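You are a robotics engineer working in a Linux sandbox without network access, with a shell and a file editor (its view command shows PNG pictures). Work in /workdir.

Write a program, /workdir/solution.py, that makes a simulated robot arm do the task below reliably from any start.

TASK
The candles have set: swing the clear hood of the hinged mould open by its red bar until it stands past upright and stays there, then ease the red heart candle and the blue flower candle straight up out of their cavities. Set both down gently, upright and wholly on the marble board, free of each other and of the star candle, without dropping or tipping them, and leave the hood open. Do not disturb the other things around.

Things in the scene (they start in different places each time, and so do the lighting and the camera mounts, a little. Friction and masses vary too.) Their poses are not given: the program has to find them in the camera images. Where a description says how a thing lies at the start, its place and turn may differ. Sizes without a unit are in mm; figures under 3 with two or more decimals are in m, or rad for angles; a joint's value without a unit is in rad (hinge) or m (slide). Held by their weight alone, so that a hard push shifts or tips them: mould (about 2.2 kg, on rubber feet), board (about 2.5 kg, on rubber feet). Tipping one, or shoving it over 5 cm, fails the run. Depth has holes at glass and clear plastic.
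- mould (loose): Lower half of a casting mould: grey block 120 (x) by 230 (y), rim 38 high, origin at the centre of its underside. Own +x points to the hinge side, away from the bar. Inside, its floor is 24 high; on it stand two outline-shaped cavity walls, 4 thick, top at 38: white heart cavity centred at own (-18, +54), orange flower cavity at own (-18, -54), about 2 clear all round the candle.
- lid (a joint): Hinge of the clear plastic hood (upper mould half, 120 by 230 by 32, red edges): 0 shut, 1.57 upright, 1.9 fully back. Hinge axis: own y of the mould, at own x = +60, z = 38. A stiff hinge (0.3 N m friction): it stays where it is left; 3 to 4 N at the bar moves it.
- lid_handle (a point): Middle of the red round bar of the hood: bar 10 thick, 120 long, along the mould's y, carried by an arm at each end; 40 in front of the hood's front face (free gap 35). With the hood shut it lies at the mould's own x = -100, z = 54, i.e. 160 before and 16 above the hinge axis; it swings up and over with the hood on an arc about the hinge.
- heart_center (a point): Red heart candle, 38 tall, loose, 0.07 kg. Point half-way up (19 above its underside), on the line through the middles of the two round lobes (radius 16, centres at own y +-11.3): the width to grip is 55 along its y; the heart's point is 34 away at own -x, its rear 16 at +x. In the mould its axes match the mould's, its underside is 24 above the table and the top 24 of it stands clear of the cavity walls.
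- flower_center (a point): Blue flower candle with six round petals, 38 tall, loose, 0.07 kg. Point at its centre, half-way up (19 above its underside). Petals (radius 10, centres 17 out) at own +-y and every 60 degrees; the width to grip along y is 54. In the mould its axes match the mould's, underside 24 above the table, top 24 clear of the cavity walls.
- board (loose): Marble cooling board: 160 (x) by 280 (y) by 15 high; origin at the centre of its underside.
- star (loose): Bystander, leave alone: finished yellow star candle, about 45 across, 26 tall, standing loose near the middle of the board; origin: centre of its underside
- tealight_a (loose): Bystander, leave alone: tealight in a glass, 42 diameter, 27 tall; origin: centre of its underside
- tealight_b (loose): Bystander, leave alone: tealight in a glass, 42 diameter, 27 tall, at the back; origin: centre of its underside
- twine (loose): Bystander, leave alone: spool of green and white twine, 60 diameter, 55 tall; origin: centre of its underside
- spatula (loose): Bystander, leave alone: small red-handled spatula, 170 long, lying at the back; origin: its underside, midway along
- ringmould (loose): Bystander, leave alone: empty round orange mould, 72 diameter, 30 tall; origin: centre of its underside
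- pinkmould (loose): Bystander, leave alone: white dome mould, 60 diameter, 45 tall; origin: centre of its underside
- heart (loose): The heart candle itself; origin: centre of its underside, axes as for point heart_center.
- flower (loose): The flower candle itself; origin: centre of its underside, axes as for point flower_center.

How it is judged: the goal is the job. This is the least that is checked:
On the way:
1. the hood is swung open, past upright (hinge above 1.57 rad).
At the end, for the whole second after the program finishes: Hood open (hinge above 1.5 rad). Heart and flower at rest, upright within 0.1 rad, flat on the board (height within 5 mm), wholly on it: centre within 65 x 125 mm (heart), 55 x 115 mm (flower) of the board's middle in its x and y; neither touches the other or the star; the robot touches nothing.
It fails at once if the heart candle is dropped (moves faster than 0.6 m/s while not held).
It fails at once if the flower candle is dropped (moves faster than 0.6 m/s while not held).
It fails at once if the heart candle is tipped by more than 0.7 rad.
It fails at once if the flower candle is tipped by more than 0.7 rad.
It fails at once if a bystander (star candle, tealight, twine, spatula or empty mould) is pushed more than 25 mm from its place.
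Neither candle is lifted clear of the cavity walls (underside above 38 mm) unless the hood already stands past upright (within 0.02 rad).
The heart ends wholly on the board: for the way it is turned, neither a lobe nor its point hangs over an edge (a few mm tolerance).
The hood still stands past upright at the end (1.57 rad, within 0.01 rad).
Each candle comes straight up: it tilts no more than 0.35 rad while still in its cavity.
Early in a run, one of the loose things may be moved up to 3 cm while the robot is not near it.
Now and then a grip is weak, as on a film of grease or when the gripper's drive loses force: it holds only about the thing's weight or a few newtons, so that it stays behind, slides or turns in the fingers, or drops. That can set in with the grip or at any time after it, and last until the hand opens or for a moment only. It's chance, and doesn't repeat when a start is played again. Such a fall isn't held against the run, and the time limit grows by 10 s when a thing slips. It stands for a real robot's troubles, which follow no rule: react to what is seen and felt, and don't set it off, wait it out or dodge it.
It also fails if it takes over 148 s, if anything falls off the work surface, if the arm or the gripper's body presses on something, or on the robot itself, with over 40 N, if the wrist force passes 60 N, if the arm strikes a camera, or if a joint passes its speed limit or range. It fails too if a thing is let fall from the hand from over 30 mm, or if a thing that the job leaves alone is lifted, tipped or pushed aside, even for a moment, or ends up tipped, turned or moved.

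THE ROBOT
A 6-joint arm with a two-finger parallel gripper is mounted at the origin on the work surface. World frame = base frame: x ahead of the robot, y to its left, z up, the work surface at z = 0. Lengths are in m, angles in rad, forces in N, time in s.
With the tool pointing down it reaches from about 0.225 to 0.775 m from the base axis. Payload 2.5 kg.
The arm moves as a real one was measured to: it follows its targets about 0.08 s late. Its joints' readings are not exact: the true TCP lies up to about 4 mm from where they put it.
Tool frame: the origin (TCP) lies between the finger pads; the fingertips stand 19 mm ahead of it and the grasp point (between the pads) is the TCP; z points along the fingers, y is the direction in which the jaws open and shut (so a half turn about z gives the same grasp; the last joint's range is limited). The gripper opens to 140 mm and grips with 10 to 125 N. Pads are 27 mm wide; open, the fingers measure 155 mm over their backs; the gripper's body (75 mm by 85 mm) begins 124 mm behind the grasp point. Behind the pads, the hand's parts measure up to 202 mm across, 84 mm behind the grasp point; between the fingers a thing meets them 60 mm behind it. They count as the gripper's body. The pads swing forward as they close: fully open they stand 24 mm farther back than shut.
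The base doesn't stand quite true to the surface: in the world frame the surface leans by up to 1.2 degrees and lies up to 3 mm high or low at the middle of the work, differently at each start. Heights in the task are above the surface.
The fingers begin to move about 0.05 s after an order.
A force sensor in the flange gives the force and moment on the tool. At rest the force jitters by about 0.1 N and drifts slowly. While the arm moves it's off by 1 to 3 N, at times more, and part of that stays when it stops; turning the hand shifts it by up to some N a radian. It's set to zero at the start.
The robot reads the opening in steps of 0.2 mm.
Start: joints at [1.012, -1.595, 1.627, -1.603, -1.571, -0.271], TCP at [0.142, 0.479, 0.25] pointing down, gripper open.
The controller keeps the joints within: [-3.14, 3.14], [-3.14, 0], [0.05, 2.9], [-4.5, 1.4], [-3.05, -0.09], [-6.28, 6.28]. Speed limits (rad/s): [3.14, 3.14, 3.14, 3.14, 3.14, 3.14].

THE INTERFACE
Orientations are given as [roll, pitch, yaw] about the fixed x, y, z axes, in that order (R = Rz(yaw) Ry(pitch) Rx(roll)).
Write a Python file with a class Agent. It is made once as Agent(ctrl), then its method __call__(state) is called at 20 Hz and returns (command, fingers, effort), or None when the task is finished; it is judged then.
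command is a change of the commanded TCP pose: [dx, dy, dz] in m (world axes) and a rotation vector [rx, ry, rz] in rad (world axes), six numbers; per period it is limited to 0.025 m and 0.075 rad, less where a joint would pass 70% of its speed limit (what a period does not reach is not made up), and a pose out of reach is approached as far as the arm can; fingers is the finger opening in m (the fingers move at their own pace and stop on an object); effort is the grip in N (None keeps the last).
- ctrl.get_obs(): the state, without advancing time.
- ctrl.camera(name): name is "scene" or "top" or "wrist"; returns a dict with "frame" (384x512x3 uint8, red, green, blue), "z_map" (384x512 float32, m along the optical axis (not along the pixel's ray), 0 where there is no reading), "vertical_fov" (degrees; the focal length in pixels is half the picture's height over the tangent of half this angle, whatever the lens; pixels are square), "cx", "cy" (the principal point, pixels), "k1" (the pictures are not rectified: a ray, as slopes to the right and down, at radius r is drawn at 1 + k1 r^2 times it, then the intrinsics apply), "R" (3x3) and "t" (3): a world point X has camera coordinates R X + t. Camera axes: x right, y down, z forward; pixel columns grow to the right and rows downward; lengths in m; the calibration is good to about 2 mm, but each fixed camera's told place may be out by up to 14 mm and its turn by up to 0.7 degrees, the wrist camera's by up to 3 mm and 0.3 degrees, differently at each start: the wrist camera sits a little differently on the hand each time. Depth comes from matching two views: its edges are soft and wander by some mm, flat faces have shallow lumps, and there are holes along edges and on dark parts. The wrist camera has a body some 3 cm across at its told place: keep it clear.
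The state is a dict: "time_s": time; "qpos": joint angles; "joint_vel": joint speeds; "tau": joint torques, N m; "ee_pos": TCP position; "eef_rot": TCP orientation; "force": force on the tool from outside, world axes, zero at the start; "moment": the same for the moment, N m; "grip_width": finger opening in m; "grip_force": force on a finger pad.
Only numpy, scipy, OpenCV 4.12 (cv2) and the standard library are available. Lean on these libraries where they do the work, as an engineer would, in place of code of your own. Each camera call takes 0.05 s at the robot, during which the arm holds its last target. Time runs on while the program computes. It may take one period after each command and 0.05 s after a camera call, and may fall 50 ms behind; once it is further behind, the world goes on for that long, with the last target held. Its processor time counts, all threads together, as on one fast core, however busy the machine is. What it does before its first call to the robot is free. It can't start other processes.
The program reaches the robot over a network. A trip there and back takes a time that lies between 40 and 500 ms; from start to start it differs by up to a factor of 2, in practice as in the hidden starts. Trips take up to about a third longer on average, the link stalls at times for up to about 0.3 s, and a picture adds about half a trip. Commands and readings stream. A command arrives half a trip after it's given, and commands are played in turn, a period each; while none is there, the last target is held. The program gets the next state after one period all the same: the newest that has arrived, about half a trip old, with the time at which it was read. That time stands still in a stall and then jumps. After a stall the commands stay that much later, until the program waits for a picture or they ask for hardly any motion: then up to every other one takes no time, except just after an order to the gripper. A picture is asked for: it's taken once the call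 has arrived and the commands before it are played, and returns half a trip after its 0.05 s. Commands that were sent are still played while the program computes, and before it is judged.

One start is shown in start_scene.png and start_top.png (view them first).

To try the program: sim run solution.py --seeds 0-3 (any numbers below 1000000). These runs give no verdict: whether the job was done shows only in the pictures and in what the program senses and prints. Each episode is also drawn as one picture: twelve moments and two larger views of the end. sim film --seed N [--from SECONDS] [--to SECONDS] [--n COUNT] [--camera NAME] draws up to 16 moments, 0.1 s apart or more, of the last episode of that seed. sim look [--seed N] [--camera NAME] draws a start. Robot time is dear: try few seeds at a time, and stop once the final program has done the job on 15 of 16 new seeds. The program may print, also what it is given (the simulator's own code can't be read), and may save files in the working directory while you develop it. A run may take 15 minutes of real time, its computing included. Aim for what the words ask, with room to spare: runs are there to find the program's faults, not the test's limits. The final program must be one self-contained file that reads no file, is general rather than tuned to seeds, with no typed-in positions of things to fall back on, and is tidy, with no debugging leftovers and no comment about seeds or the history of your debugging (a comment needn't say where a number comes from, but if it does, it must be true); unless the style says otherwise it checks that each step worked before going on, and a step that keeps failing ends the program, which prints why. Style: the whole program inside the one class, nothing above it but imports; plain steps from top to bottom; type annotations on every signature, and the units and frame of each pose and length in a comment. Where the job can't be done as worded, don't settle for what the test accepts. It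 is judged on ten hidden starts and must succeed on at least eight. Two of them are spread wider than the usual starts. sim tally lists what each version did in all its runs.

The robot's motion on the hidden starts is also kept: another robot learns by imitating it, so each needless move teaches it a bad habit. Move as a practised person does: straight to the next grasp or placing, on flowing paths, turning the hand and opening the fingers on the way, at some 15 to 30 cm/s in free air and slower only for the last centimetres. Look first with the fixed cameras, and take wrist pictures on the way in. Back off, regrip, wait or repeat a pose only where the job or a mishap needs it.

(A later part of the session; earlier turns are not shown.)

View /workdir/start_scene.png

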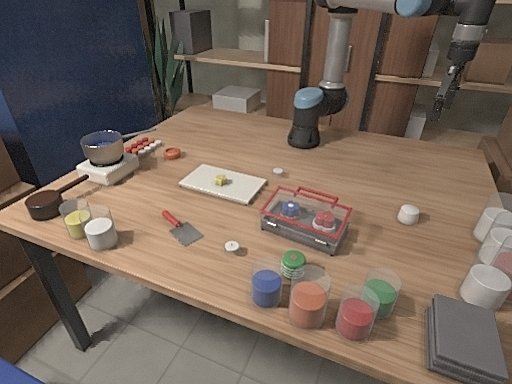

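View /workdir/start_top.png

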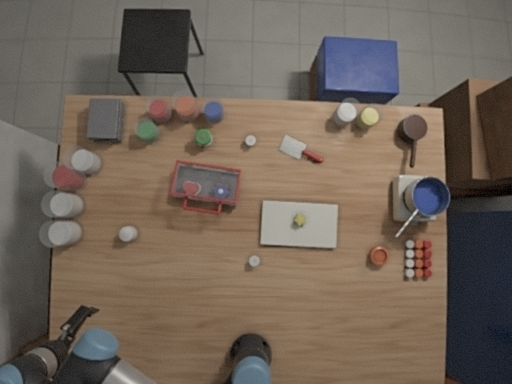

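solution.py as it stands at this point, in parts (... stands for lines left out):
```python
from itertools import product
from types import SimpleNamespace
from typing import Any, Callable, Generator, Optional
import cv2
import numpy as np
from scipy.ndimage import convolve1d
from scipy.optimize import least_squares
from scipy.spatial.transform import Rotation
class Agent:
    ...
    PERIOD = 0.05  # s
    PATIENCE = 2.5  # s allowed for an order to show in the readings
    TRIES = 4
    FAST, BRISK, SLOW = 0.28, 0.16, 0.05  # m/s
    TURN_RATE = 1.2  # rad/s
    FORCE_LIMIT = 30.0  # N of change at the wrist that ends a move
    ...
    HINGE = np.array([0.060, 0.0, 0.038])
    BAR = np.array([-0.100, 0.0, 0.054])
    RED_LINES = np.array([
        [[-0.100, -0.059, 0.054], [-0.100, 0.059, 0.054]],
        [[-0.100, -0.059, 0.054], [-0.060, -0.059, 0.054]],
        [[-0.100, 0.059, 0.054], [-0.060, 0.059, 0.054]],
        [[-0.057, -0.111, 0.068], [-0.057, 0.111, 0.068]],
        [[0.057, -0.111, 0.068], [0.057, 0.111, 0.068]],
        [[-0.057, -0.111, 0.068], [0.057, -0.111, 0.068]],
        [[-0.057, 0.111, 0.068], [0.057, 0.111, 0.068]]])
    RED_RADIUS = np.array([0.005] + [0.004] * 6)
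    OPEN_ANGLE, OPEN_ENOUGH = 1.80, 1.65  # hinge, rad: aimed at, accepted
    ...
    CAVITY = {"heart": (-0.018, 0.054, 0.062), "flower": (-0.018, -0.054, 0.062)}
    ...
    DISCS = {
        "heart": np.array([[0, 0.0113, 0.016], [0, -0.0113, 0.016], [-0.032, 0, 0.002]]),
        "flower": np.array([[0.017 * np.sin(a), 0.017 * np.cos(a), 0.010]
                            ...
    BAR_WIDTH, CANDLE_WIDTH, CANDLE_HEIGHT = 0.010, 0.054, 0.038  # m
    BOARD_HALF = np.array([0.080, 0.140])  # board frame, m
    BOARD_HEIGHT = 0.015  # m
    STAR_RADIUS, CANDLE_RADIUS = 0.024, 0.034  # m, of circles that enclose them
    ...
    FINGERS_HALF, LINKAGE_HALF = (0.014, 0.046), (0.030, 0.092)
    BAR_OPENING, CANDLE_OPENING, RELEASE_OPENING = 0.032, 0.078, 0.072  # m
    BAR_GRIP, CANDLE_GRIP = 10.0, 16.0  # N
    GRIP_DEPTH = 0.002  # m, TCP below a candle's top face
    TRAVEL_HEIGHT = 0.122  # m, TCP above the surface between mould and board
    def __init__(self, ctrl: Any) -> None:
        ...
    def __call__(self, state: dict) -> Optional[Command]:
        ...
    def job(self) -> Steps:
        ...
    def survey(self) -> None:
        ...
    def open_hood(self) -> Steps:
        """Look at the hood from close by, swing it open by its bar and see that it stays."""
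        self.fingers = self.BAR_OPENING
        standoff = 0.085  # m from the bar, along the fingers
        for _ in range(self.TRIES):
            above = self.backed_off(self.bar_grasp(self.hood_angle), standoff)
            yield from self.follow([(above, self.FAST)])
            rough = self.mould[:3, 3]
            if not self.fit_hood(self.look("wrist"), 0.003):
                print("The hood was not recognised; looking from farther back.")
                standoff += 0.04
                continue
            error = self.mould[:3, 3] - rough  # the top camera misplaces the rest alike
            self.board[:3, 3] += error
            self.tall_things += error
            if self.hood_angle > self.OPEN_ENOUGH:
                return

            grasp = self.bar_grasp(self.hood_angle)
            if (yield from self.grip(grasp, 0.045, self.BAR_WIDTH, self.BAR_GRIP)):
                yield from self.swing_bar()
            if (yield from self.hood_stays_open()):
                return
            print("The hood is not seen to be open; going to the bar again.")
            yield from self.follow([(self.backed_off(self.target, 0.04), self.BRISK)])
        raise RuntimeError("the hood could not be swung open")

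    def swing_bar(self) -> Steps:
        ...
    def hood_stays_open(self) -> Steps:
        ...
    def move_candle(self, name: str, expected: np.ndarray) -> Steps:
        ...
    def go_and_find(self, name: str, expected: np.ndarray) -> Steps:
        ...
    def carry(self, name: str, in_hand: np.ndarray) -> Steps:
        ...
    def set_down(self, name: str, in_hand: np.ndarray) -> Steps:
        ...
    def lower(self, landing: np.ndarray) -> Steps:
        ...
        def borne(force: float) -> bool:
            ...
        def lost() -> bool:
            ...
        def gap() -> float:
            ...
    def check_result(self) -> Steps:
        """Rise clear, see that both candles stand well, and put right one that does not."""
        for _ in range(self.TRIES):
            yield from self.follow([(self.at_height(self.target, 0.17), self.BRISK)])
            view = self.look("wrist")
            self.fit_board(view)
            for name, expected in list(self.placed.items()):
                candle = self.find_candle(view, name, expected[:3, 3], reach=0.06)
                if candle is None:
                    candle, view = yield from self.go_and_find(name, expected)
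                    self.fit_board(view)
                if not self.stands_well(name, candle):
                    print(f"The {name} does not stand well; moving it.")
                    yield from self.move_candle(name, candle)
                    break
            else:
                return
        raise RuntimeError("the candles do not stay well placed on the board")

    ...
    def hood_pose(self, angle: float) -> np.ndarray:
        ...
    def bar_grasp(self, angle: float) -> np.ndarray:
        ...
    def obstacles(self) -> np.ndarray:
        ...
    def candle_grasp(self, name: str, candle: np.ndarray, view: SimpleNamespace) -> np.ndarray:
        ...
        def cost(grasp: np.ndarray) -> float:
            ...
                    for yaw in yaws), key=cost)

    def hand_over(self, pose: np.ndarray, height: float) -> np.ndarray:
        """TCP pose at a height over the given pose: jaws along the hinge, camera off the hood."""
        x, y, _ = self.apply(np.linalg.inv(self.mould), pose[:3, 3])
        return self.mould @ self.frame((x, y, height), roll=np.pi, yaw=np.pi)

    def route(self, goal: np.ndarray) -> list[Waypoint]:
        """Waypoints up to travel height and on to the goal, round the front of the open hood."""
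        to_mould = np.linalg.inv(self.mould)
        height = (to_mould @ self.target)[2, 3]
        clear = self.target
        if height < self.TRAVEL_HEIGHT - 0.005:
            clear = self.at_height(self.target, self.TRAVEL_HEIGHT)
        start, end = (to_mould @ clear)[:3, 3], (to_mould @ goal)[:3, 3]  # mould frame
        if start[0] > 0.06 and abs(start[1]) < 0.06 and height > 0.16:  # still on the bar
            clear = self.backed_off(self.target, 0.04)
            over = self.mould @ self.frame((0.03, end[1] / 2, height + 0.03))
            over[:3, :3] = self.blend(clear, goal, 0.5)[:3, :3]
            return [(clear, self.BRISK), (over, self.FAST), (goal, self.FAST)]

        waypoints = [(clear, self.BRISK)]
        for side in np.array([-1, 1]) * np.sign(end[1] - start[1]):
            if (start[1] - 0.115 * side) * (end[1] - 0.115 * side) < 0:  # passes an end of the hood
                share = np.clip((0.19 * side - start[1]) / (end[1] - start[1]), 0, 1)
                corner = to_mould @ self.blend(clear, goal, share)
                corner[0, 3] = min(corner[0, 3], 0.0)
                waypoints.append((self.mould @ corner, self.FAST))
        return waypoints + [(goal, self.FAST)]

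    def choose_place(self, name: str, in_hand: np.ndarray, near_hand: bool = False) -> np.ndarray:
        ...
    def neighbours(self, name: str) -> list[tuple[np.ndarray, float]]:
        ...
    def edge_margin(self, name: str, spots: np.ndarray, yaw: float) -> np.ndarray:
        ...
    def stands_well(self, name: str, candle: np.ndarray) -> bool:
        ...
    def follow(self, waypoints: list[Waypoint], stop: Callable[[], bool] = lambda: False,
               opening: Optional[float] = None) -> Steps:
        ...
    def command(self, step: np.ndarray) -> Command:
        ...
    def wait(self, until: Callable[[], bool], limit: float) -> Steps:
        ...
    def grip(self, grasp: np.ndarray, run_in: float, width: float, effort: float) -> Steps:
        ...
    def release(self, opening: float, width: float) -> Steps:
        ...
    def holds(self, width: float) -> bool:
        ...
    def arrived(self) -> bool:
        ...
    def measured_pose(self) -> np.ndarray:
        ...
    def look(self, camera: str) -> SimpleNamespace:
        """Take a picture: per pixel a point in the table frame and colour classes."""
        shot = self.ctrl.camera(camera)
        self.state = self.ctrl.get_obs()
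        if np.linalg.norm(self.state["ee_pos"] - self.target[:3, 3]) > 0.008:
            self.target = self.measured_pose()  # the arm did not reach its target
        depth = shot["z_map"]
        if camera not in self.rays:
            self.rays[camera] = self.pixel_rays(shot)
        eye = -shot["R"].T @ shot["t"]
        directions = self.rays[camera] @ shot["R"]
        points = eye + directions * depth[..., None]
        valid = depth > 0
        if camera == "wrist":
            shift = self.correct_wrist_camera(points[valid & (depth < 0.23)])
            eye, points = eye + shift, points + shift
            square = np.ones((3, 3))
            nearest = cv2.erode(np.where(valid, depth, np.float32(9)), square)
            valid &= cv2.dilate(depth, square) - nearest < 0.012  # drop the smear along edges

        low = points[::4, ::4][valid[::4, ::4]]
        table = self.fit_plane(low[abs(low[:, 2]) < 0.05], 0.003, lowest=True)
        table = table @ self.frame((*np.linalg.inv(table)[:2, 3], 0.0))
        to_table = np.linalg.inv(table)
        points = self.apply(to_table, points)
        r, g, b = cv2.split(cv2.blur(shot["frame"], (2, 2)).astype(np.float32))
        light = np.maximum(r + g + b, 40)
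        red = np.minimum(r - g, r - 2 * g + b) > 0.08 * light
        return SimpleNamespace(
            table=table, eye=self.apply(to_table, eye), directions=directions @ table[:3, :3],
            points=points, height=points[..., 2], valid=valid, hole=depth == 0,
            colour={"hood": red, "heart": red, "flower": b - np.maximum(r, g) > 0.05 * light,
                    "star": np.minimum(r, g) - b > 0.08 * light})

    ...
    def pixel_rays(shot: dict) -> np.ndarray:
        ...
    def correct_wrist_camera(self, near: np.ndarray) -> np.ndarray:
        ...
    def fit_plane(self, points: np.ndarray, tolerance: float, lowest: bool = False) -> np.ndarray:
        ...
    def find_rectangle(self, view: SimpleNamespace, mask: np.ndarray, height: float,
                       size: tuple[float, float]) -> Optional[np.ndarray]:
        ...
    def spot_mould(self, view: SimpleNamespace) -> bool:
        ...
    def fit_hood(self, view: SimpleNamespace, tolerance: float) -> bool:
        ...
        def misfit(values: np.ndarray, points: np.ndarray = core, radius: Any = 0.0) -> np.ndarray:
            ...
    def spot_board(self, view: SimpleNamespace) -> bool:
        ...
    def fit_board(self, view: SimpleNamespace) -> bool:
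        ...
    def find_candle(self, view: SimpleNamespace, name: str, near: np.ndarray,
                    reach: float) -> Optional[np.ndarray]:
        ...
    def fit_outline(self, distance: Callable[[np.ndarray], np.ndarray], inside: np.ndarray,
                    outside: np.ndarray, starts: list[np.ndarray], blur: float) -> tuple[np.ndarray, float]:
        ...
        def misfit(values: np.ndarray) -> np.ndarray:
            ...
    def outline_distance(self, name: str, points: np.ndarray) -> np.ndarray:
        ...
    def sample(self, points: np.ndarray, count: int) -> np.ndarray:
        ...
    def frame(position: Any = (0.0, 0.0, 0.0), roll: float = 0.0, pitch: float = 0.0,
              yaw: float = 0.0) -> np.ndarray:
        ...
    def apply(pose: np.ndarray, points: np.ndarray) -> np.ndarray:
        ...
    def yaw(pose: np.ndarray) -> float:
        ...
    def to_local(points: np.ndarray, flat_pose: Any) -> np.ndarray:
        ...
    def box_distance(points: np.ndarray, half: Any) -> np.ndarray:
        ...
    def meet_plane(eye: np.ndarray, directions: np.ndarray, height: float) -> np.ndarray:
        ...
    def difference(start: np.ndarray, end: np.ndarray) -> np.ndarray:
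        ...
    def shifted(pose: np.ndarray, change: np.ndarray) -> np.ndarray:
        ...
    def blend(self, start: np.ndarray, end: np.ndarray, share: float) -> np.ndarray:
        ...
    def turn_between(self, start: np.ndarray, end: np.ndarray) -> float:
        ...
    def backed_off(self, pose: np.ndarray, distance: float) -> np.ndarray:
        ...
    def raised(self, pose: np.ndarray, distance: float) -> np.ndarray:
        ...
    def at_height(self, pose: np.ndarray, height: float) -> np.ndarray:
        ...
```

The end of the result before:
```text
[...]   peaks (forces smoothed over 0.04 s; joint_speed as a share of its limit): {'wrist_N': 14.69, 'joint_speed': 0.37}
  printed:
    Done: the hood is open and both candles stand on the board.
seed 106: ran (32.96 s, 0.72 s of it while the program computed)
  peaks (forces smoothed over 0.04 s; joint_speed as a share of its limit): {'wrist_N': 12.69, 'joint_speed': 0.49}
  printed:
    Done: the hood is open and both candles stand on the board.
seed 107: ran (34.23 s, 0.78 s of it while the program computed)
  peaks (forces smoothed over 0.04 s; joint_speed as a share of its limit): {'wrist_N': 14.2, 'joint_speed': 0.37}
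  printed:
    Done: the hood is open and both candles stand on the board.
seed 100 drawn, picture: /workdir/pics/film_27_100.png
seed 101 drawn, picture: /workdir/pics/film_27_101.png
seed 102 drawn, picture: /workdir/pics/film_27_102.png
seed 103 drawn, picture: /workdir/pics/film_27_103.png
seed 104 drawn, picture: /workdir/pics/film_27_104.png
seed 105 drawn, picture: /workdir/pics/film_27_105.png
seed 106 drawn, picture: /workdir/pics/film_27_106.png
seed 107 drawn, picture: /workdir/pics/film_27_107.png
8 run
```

```bash
cd /workdir; sim run solution.py --seeds 108-115 | grep -v drawn; cat > mont.py <<'E'
import cv2,glob,numpy as np
for k,r in enumerate((range(100,108),range(108,116))):
    T=[]
    for s in r:
        im=cv2.imread(sorted(glob.glob(f'pics/film_*_{s}.png'))[-1])
        a=im[0:225,0:300].astype(float); b=im[450:675,900:1200].astype(float)
        d=np.clip(abs(cv2.blur(a,(2,2))-cv2.blur(b,(2,2)))*4,0,255).astype(np.uint8)
        t=np.hstack([cv2.resize(im[675:1125,:600],(400,300)),cv2.resize(im[780:1020,740:1060],(400,300)),cv2.resize(d[45:225,20:260],(400,300))])
        cv2.putText(t,str(s),(5,290),0,.8,(0,255,255),2); T.append(t)
    cv2.imwrite(f'pics/m{k}.png',cv2.resize(np.vstack([np.hstack(T[i:i+2]) for i in range(0,8,2)]),None,fx=.83,fy=.83,interpolation=cv2.INTER_AREA))
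E
python3 mont.py
```

View /workdir/pics/m0.png

View /workdir/pics/m1.png

```text
seed 108: ran (36.1 s, 0.76 s of it while the program computed)
  peaks (forces smoothed over 0.04 s; joint_speed as a share of its limit): {'wrist_N': 17.7, 'joint_speed': 0.36}
  printed:
    Done: the hood is open and both candles stand on the board.
seed 109: ran (37.98 s, 0.77 s of it while the program computed)
  peaks (forces smoothed over 0.04 s; joint_speed as a share of its limit): {'wrist_N': 22.31, 'joint_speed': 0.62}
  printed:
    Done: the hood is open and both candles stand on the board.
seed 110: ran (32.07 s, 0.74 s of it while the program computed)
  peaks (forces smoothed over 0.04 s; joint_speed as a share of its limit): {'wrist_N': 14.46, 'joint_speed': 0.4}
  printed:
    Done: the hood is open and both candles stand on the board.
seed 111: ran (32.86 s, 0.74 s of it while the program computed)
  peaks (forces smoothed over 0.04 s; joint_speed as a share of its limit): {'wrist_N': 11.18, 'joint_speed': 0.36}
  printed:
    Done: the hood is open and both candles stand on the board.
seed 112: ran (32.48 s, 0.72 s of it while the program computed)
  peaks (forces smoothed over 0.04 s; joint_speed as a share of its limit): {'wrist_N': 11.06, 'joint_speed': 0.34}
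  printed:
    Done: the hood is open and both candles stand on the board.
seed 113: ran (32.77 s, 0.71 s of it while the program computed)
  peaks (forces smoothed over 0.04 s; joint_speed as a share of its limit): {'wrist_N': 11.42, 'joint_speed': 0.37}
  printed:
    Done: the hood is open and both candles stand on the board.
seed 114: ran (34.3 s, 0.73 s of it while the program computed)
  peaks (forces smoothed over 0.04 s; joint_speed as a share of its limit): {'wrist_N': 14.93, 'joint_speed': 0.48}
  printed:
    Done: the hood is open and both candles stand on the board.
seed 115: ran (35.7 s, 0.75 s of it while the program computed)
  peaks (forces smoothed over 0.04 s; joint_speed as a share of its limit): {'wrist_N': 21.27, 'joint_speed': 0.69}
  printed:
    Done: the hood is open and both candles stand on the board.
8 run
```

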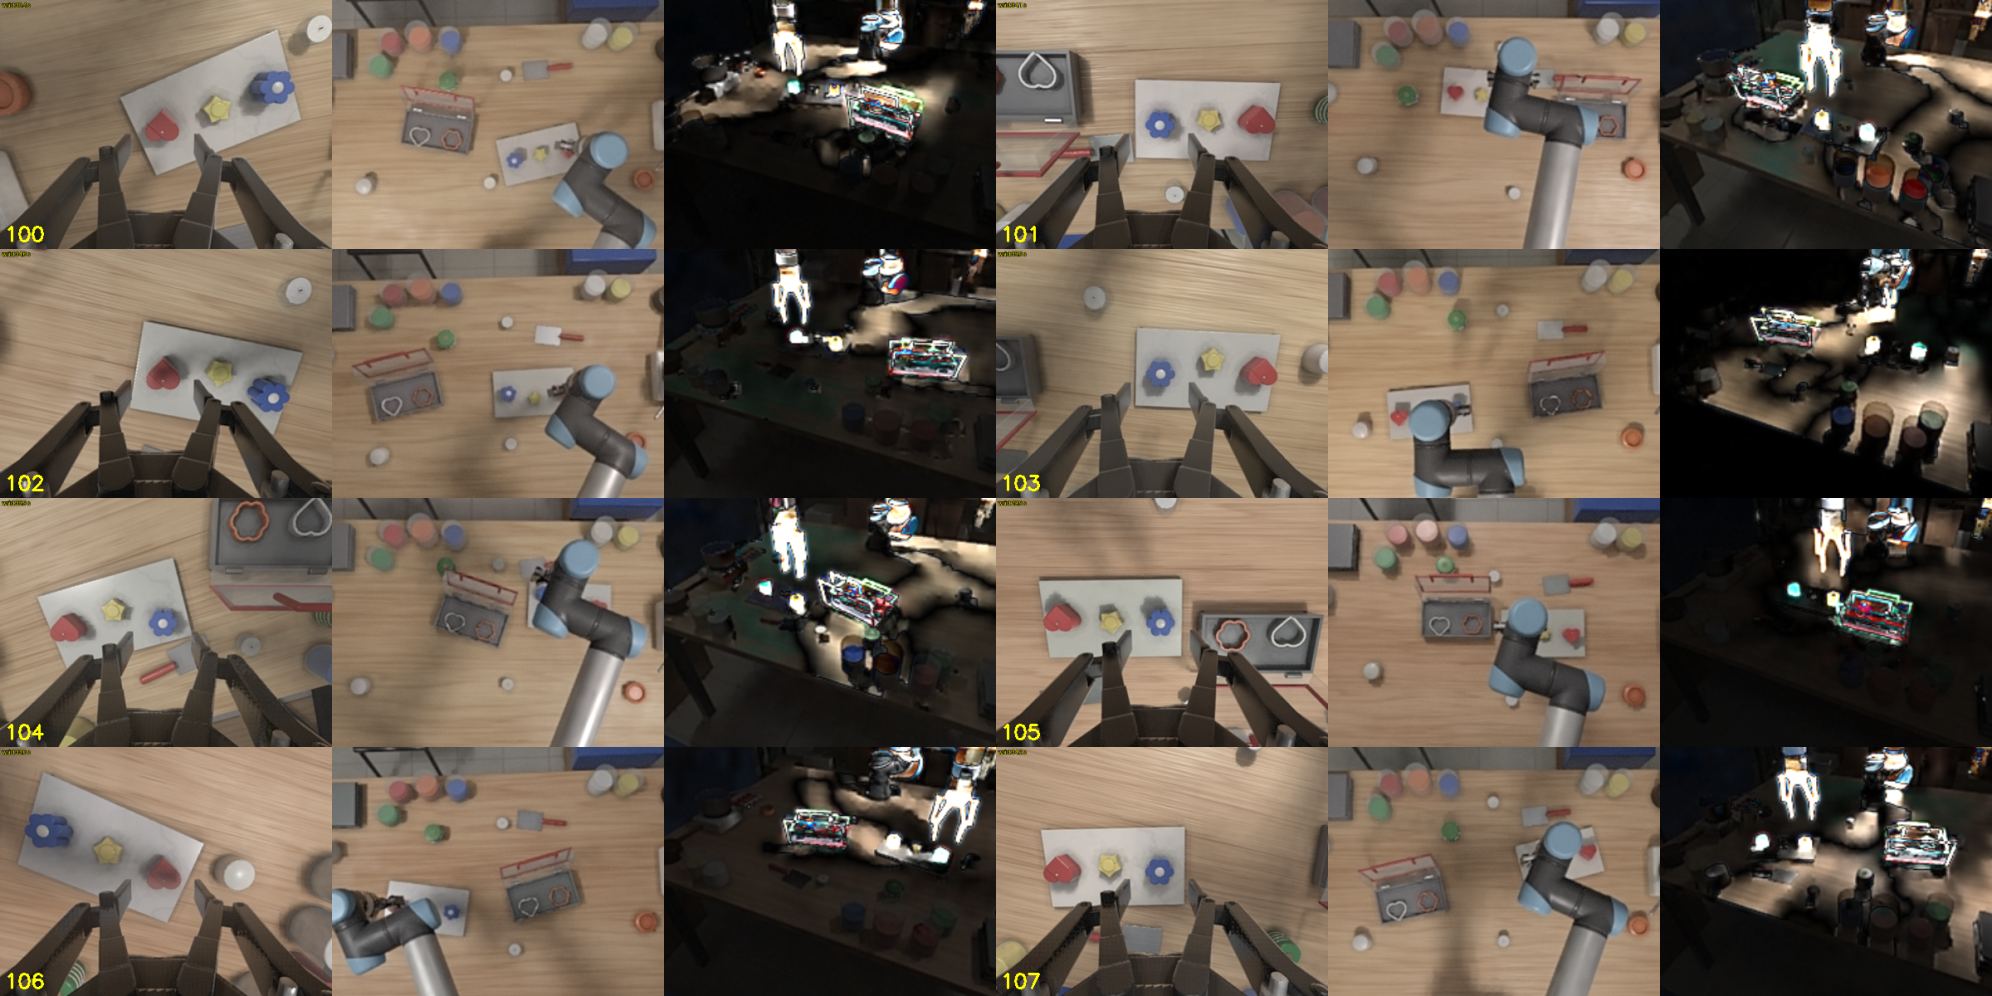

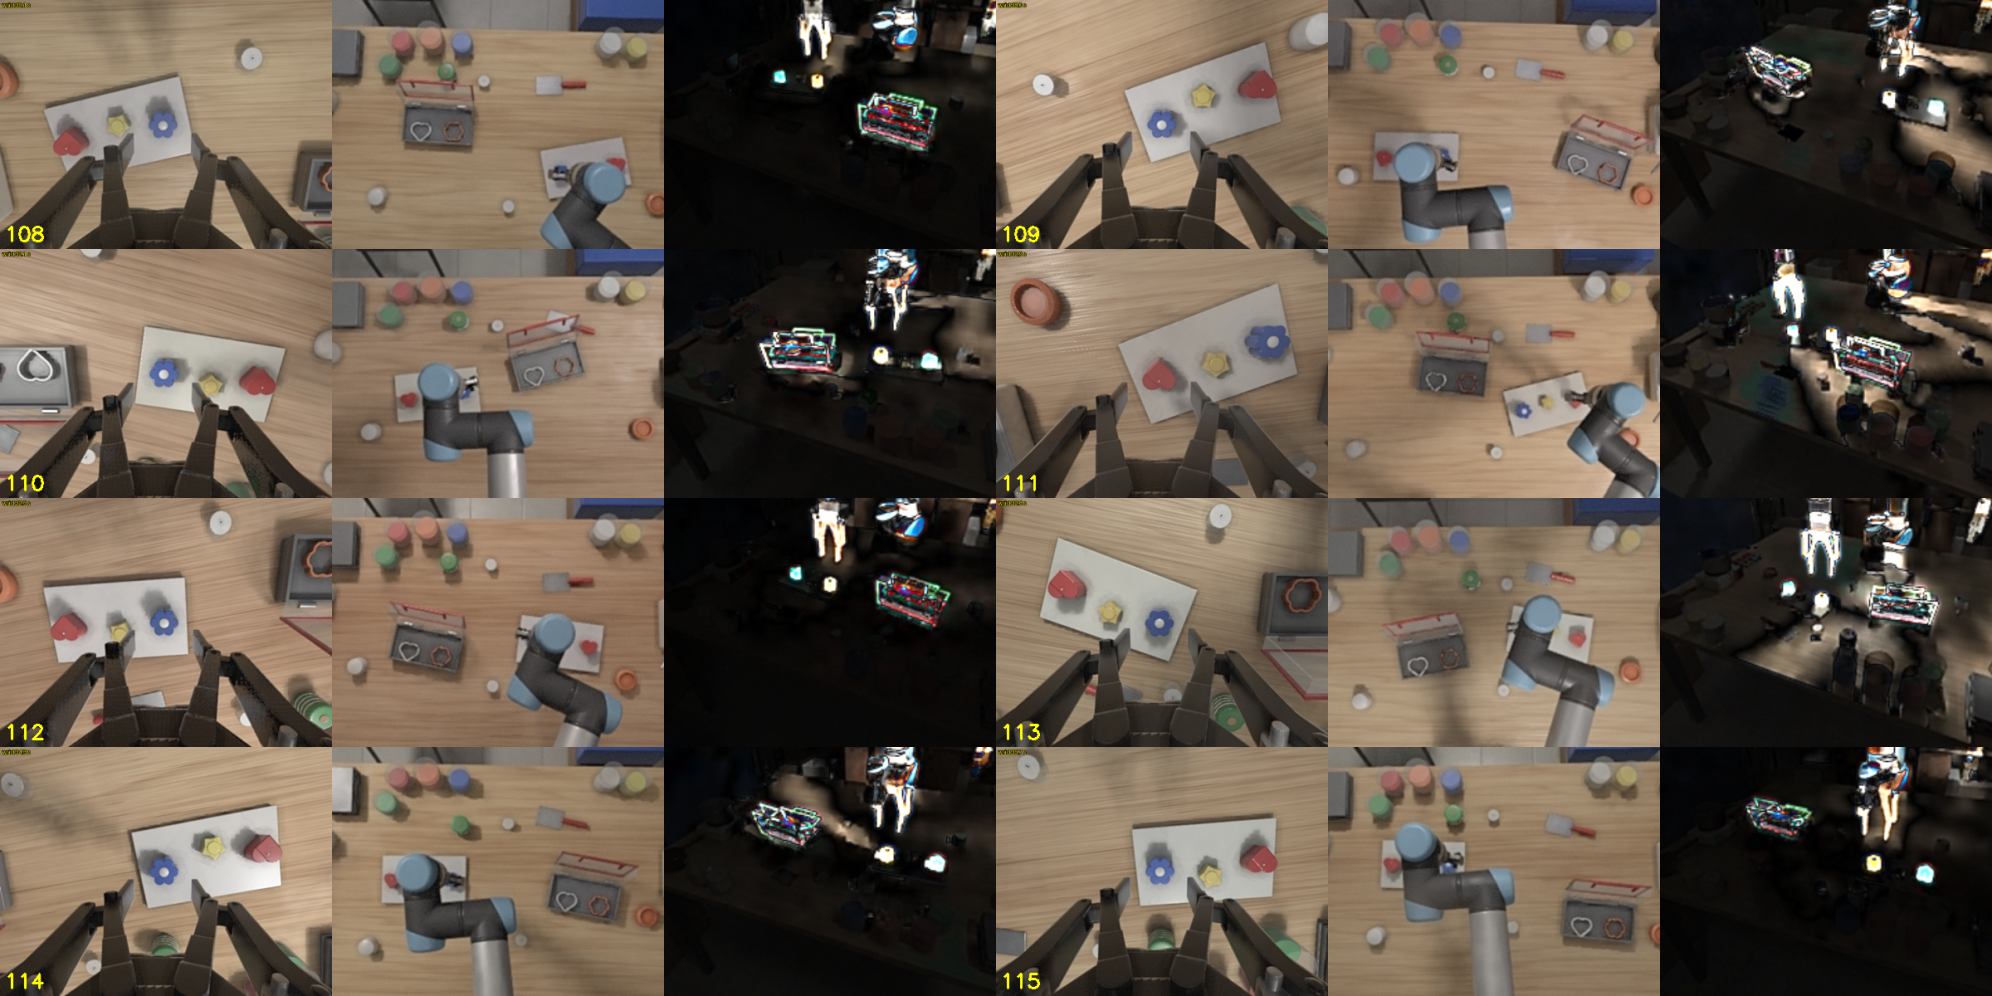

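```bash
cd /workdir; python3 - <<'E'
exec(open('ed.py').read())
rep('''            yield from self.follow([(above, self.FAST)])
''','''            yield from self.follow(self.round_the_base(above))
''')
rep('''    def route(self, goal''','''    def round_the_base(self, goal: np.ndarray) -> list[Waypoint]:
        """Waypoints to the goal, bowed out where a straight line would pass close to the base."""
        least = min(0.38, np.hypot(*self.target[:2, 3]), np.hypot(*goal[:2, 3]))  # m from the base axis
        poses = [self.blend(self.target, goal, share) for share in np.linspace(0, 1, 9)[1:]]
        for pose in poses:
            pose[:2, 3] *= max(1.0, least / np.hypot(*pose[:2, 3]))
        return [(pose, self.FAST) for pose in poses]

    def overview(self) -> np.ndarray:
        """TCP pose above the present one, turned if the hand would hide the candle placed first."""
        hand = self.at_height(self.target, 0.17)
        first = next(iter(self.placed.values()))
        x, y, _ = self.apply(np.linalg.inv(hand), first[:3, 3])  # tool frame
        return hand @ self.frame(yaw=np.sign(y) * np.clip(np.arctan2(-x, abs(y)) - 0.05, 0.0, 0.9))

    def route(self, goal''')
rep('''            yield from self.follow([(self.at_height(self.target, 0.17), self.BRISK)])
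''','''            clear = self.at_height(self.target, self.TRAVEL_HEIGHT)
            yield from self.follow([(clear, self.BRISK), (self.overview(), self.BRISK)])
''')
rep('''        if np.linalg.norm(self.state["ee_pos"] - self.target[:3, 3]) > 0.008:
''','''        miss = self.difference(self.target, self.measured_pose())
        if np.linalg.norm(miss[:3]) > 0.002 or np.linalg.norm(miss[3:]) > 0.01:
''')
save()
E
python3 - <<'E'
import pickle,glob,numpy as np,solution
a=solution.Agent(None); m=[]
for f in glob.glob('/workdir/data/r_*'):
    for p in pickle.load(open(f,'rb'))[0][1:]:
        a.state=p['st']; d=a.difference(p['target'],a.measured_pose()); m.append((np.linalg.norm(d[:3]),np.linalg.norm(d[3:]),p['name']=='scene'))
m=np.array(m); print(m[m[:,2]==0].max(0),m[m[:,2]==1].max(0))
E
sim run solution.py --seeds 200-207 | grep -v drawn
```

```text
[0.00015978 0.00028263 0.        ] [1.71990251e-05 2.77777212e-05 1.00000000e+00]
seed 200: ran (32.22 s, 0.79 s of it while the program computed)
  peaks (forces smoothed over 0.04 s; joint_speed as a share of its limit): {'wrist_N': 15.41, 'joint_speed': 0.36}
  printed:
    Done: the hood is open and both candles stand on the board.
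seed 201: ran (34.12 s, 0.78 s of it while the program computed)
  peaks (forces smoothed over 0.04 s; joint_speed as a share of its limit): {'wrist_N': 9.91, 'joint_speed': 0.36}
  printed:
    Done: the hood is open and both candles stand on the board.
seed 202: ran (34.52 s, 0.73 s of it while the program computed)
  peaks (forces smoothed over 0.04 s; joint_speed as a share of its limit): {'wrist_N': 16.05, 'joint_speed': 0.37}
  printed:
    Done: the hood is open and both candles stand on the board.
seed 203: ran (31.35 s, 0.77 s of it while the program computed)
  peaks (forces smoothed over 0.04 s; joint_speed as a share of its limit): {'wrist_N': 14.24, 'joint_speed': 0.36}
  printed:
    Done: the hood is open and both candles stand on the board.
seed 204: ran (32.8 s, 0.71 s of it while the program computed)
  peaks (forces smoothed over 0.04 s; joint_speed as a share of its limit): {'wrist_N': 13.66, 'joint_speed': 0.36}
  printed:
    Done: the hood is open and both candles stand on the board.
seed 205: ran (35.84 s, 0.75 s of it while the program computed)
  peaks (forces smoothed over 0.04 s; joint_speed as a share of its limit): {'wrist_N': 11.94, 'joint_speed': 0.35}
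  printed:
    The heart slipped; looking for it.
    Done: the hood is open and both candles stand on the board.
seed 206: ran (32.05 s, 0.74 s of it while the program computed)
  peaks (forces smoothed over 0.04 s; joint_speed as a share of its limit): {'wrist_N': 16.19, 'joint_speed': 0.36}
  printed:
    Done: the hood is open and both candles stand on the board.
seed 207: ran (36.73 s, 0.75 s of it while the program computed)
  peaks (forces smoothed over 0.04 s; joint_speed as a share of its limit): {'wrist_N': 18.03, 'joint_speed': 0.37}
  printed:
    Done: the hood is open and both candles stand on the board.
8 run
```

```bash
cd /workdir; sim run solution.py --seeds 208-215 | grep -v drawn; sed -i 's/range(100,108),range(108,116)/range(200,208),range(208,216)/' mont.py; python3 mont.py; sim tally
```

View /workdir/pics/m0.png

View /workdir/pics/m1.png

```text
seed 208: ran (31.95 s, 0.77 s of it while the program computed)
  peaks (forces smoothed over 0.04 s; joint_speed as a share of its limit): {'wrist_N': 15.49, 'joint_speed': 0.36}
  printed:
    Done: the hood is open and both candles stand on the board.
seed 209: ran (32.6 s, 0.78 s of it while the program computed)
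  peaks (forces smoothed over 0.04 s; joint_speed as a share of its limit): {'wrist_N': 12.77, 'joint_speed': 0.38}
  printed:
    Done: the hood is open and both candles stand on the board.
seed 210: ran (38.09 s, 0.77 s of it while the program computed)
  peaks (forces smoothed over 0.04 s; joint_speed as a share of its limit): {'wrist_N': 15.52, 'joint_speed': 0.39}
  printed:
    Done: the hood is open and both candles stand on the board.
seed 211: ran (32.5 s, 0.78 s of it while the program computed)
  peaks (forces smoothed over 0.04 s; joint_speed as a share of its limit): {'wrist_N': 10.8, 'joint_speed': 0.37}
  printed:
    Done: the hood is open and both candles stand on the board.
seed 212: ran (36.73 s, 0.72 s of it while the program computed)
  peaks (forces smoothed over 0.04 s; joint_speed as a share of its limit): {'wrist_N': 14.31, 'joint_speed': 0.42}
  printed:
    Done: the hood is open and both candles stand on the board.
seed 213: ran (33.36 s, 0.72 s of it while the program computed)
  peaks (forces smoothed over 0.04 s; joint_speed as a share of its limit): {'wrist_N': 15.92, 'joint_speed': 0.39}
  printed:
    Done: the hood is open and both candles stand on the board.
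seed 214: ran (32.26 s, 0.72 s of it while the program computed)
  peaks (forces smoothed over 0.04 s; joint_speed as a share of its limit): {'wrist_N': 17.58, 'joint_speed': 0.37}
  printed:
    Done: the hood is open and both candles stand on the board.
seed 215: ran (31.47 s, 0.7 s of it while the program computed)
  peaks (forces smoothed over 0.04 s; joint_speed as a share of its limit): {'wrist_N': 11.09, 'joint_speed': 0.36}
  printed:
    Done: the hood is open and both candles stand on the board.
8 run
version 1, probe.py: 2 runs, on seeds 0-1; peak wrist force 0 N, highest fall 0 mm, largest shift of a thing to be left alone 0 mm
version 2, probe2.py: 2 runs, on seeds 0-1; peak wrist force 1 N, highest fall 0 mm, largest shift of a thing to be left alone 0 mm
version 3, dev.py: 1 runs, on seeds 0; peak wrist force 20 N, highest fall 0 mm, largest shift of a thing to be left alone 0 mm
version 4, dev.py: 3 runs, on seeds 1-3; peak wrist force 19 N, highest fall 0 mm, largest shift of a thing to be left alone 0 mm
version 5, dev.py: 6 runs, on seeds 4-9; peak wrist force 17 N, highest fall 0 mm, largest shift of a thing to be left alone 0 mm
version 6, inject.py: 3 runs, on seeds 10-12; peak wrist force 17 N, highest fall 68 mm, largest shift of a thing to be left alone 0 mm
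version 7, inject.py: 2 runs, on seeds 13-14; peak wrist force 60 N, highest fall 35 mm, largest shift of a thing to be left alone 40 mm
version 8, solution.py: 16 runs, on seeds 100-115; peak wrist force 22 N, highest fall 0 mm, largest shift of a thing to be left alone 0 mm
version 9, solution.py as it stands: 16 runs, on seeds 200-215; peak wrist force 18 N, highest fall 0 mm, largest shift of a thing to be left alone 0 mm
```

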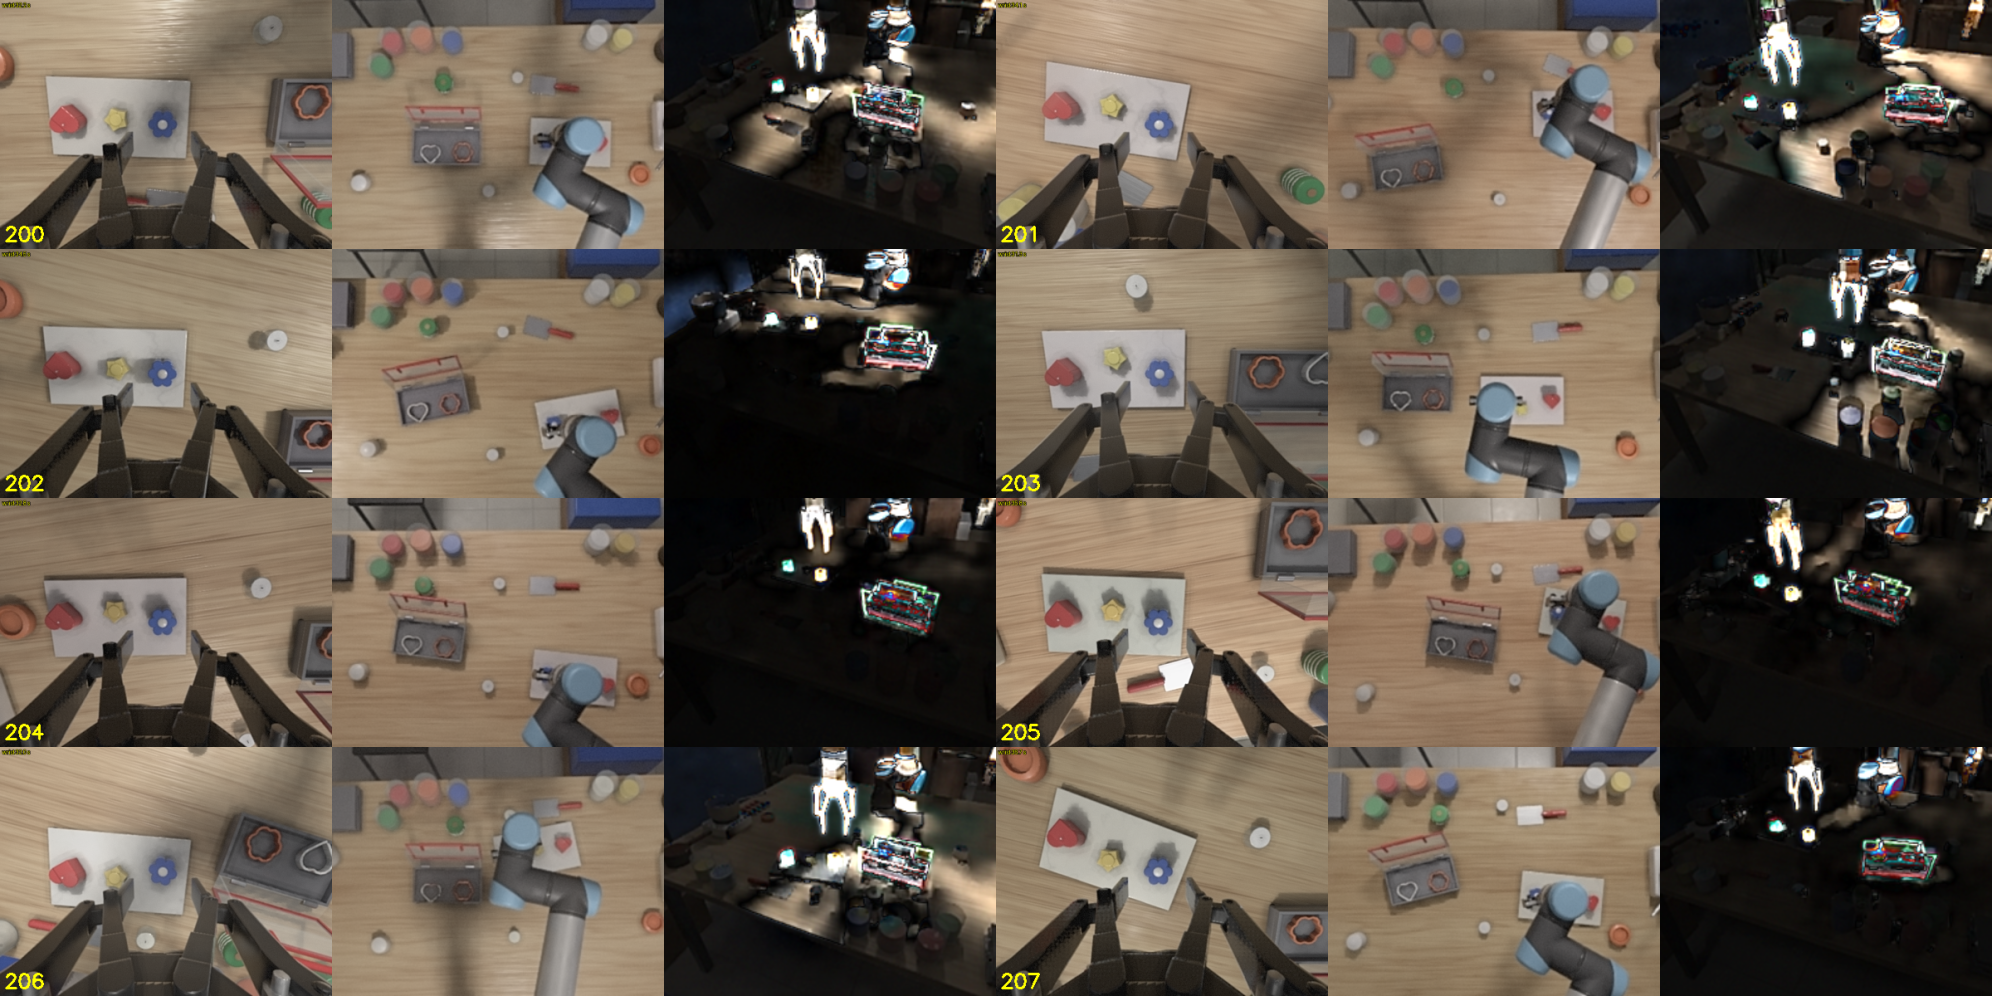

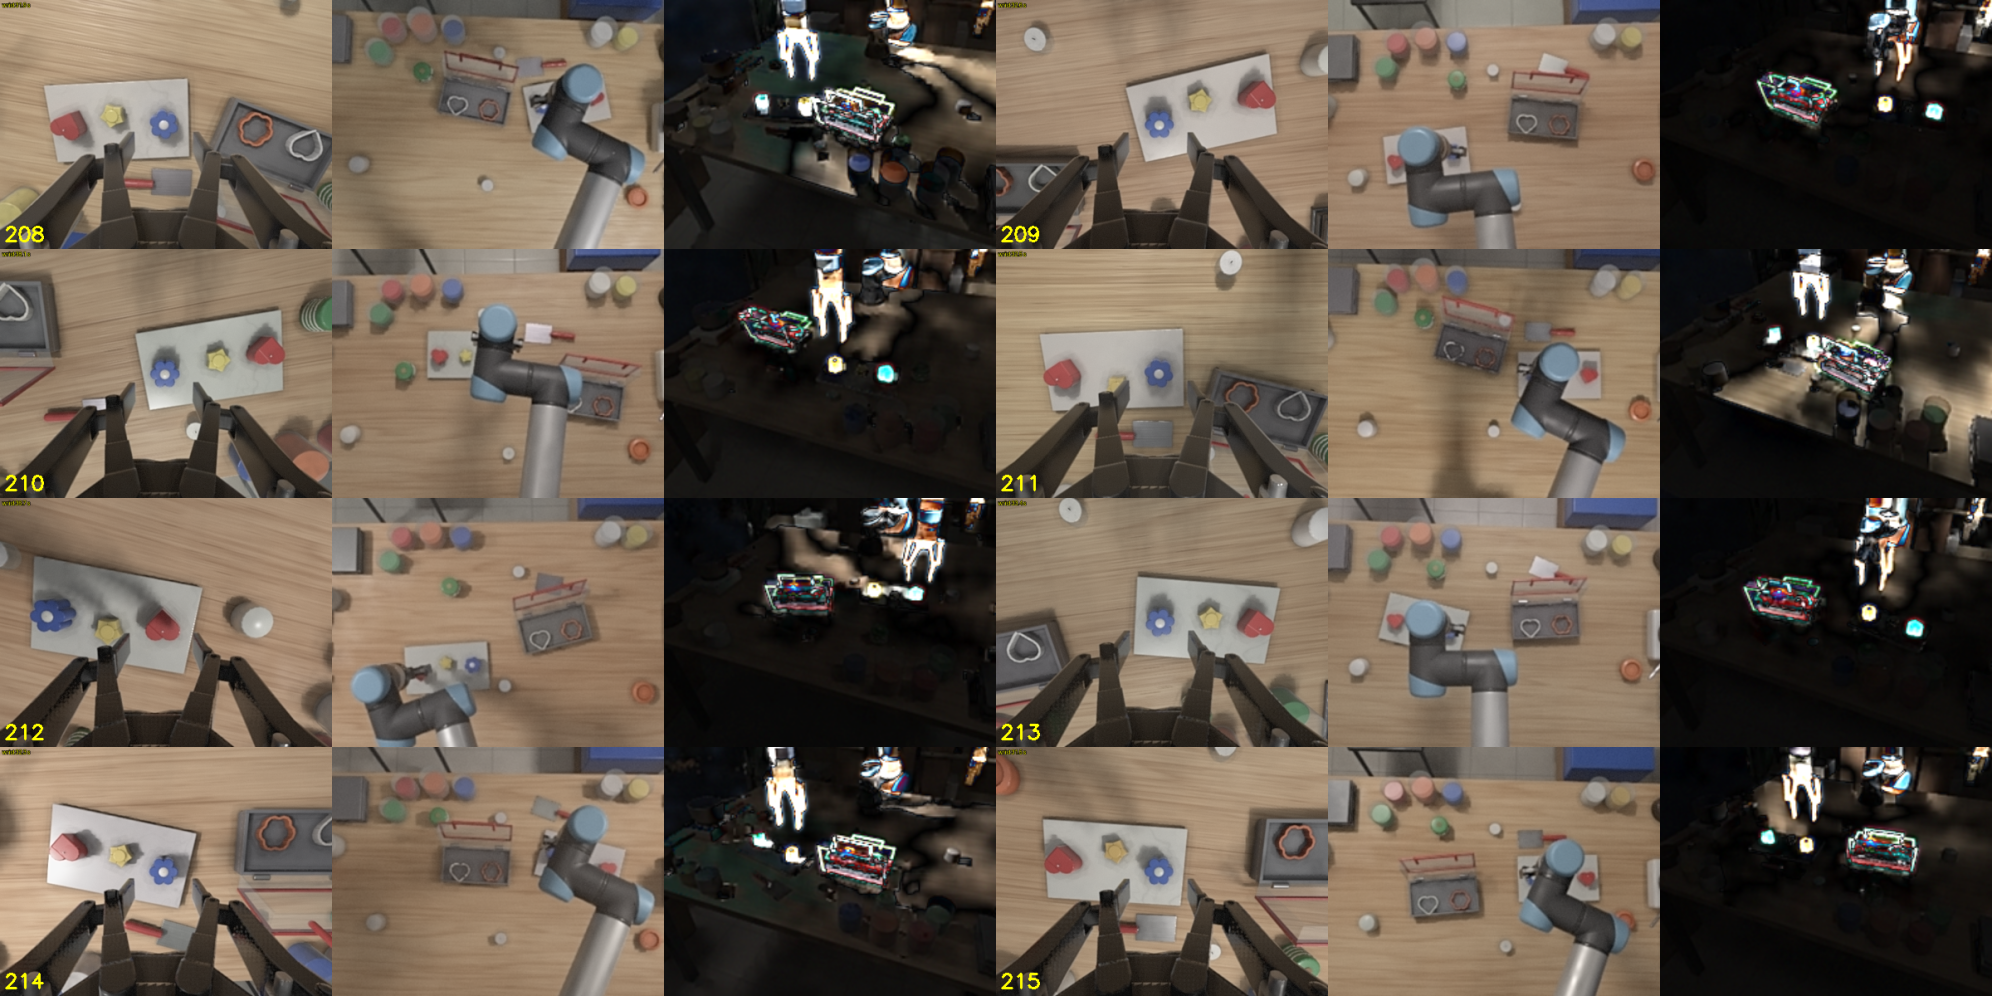

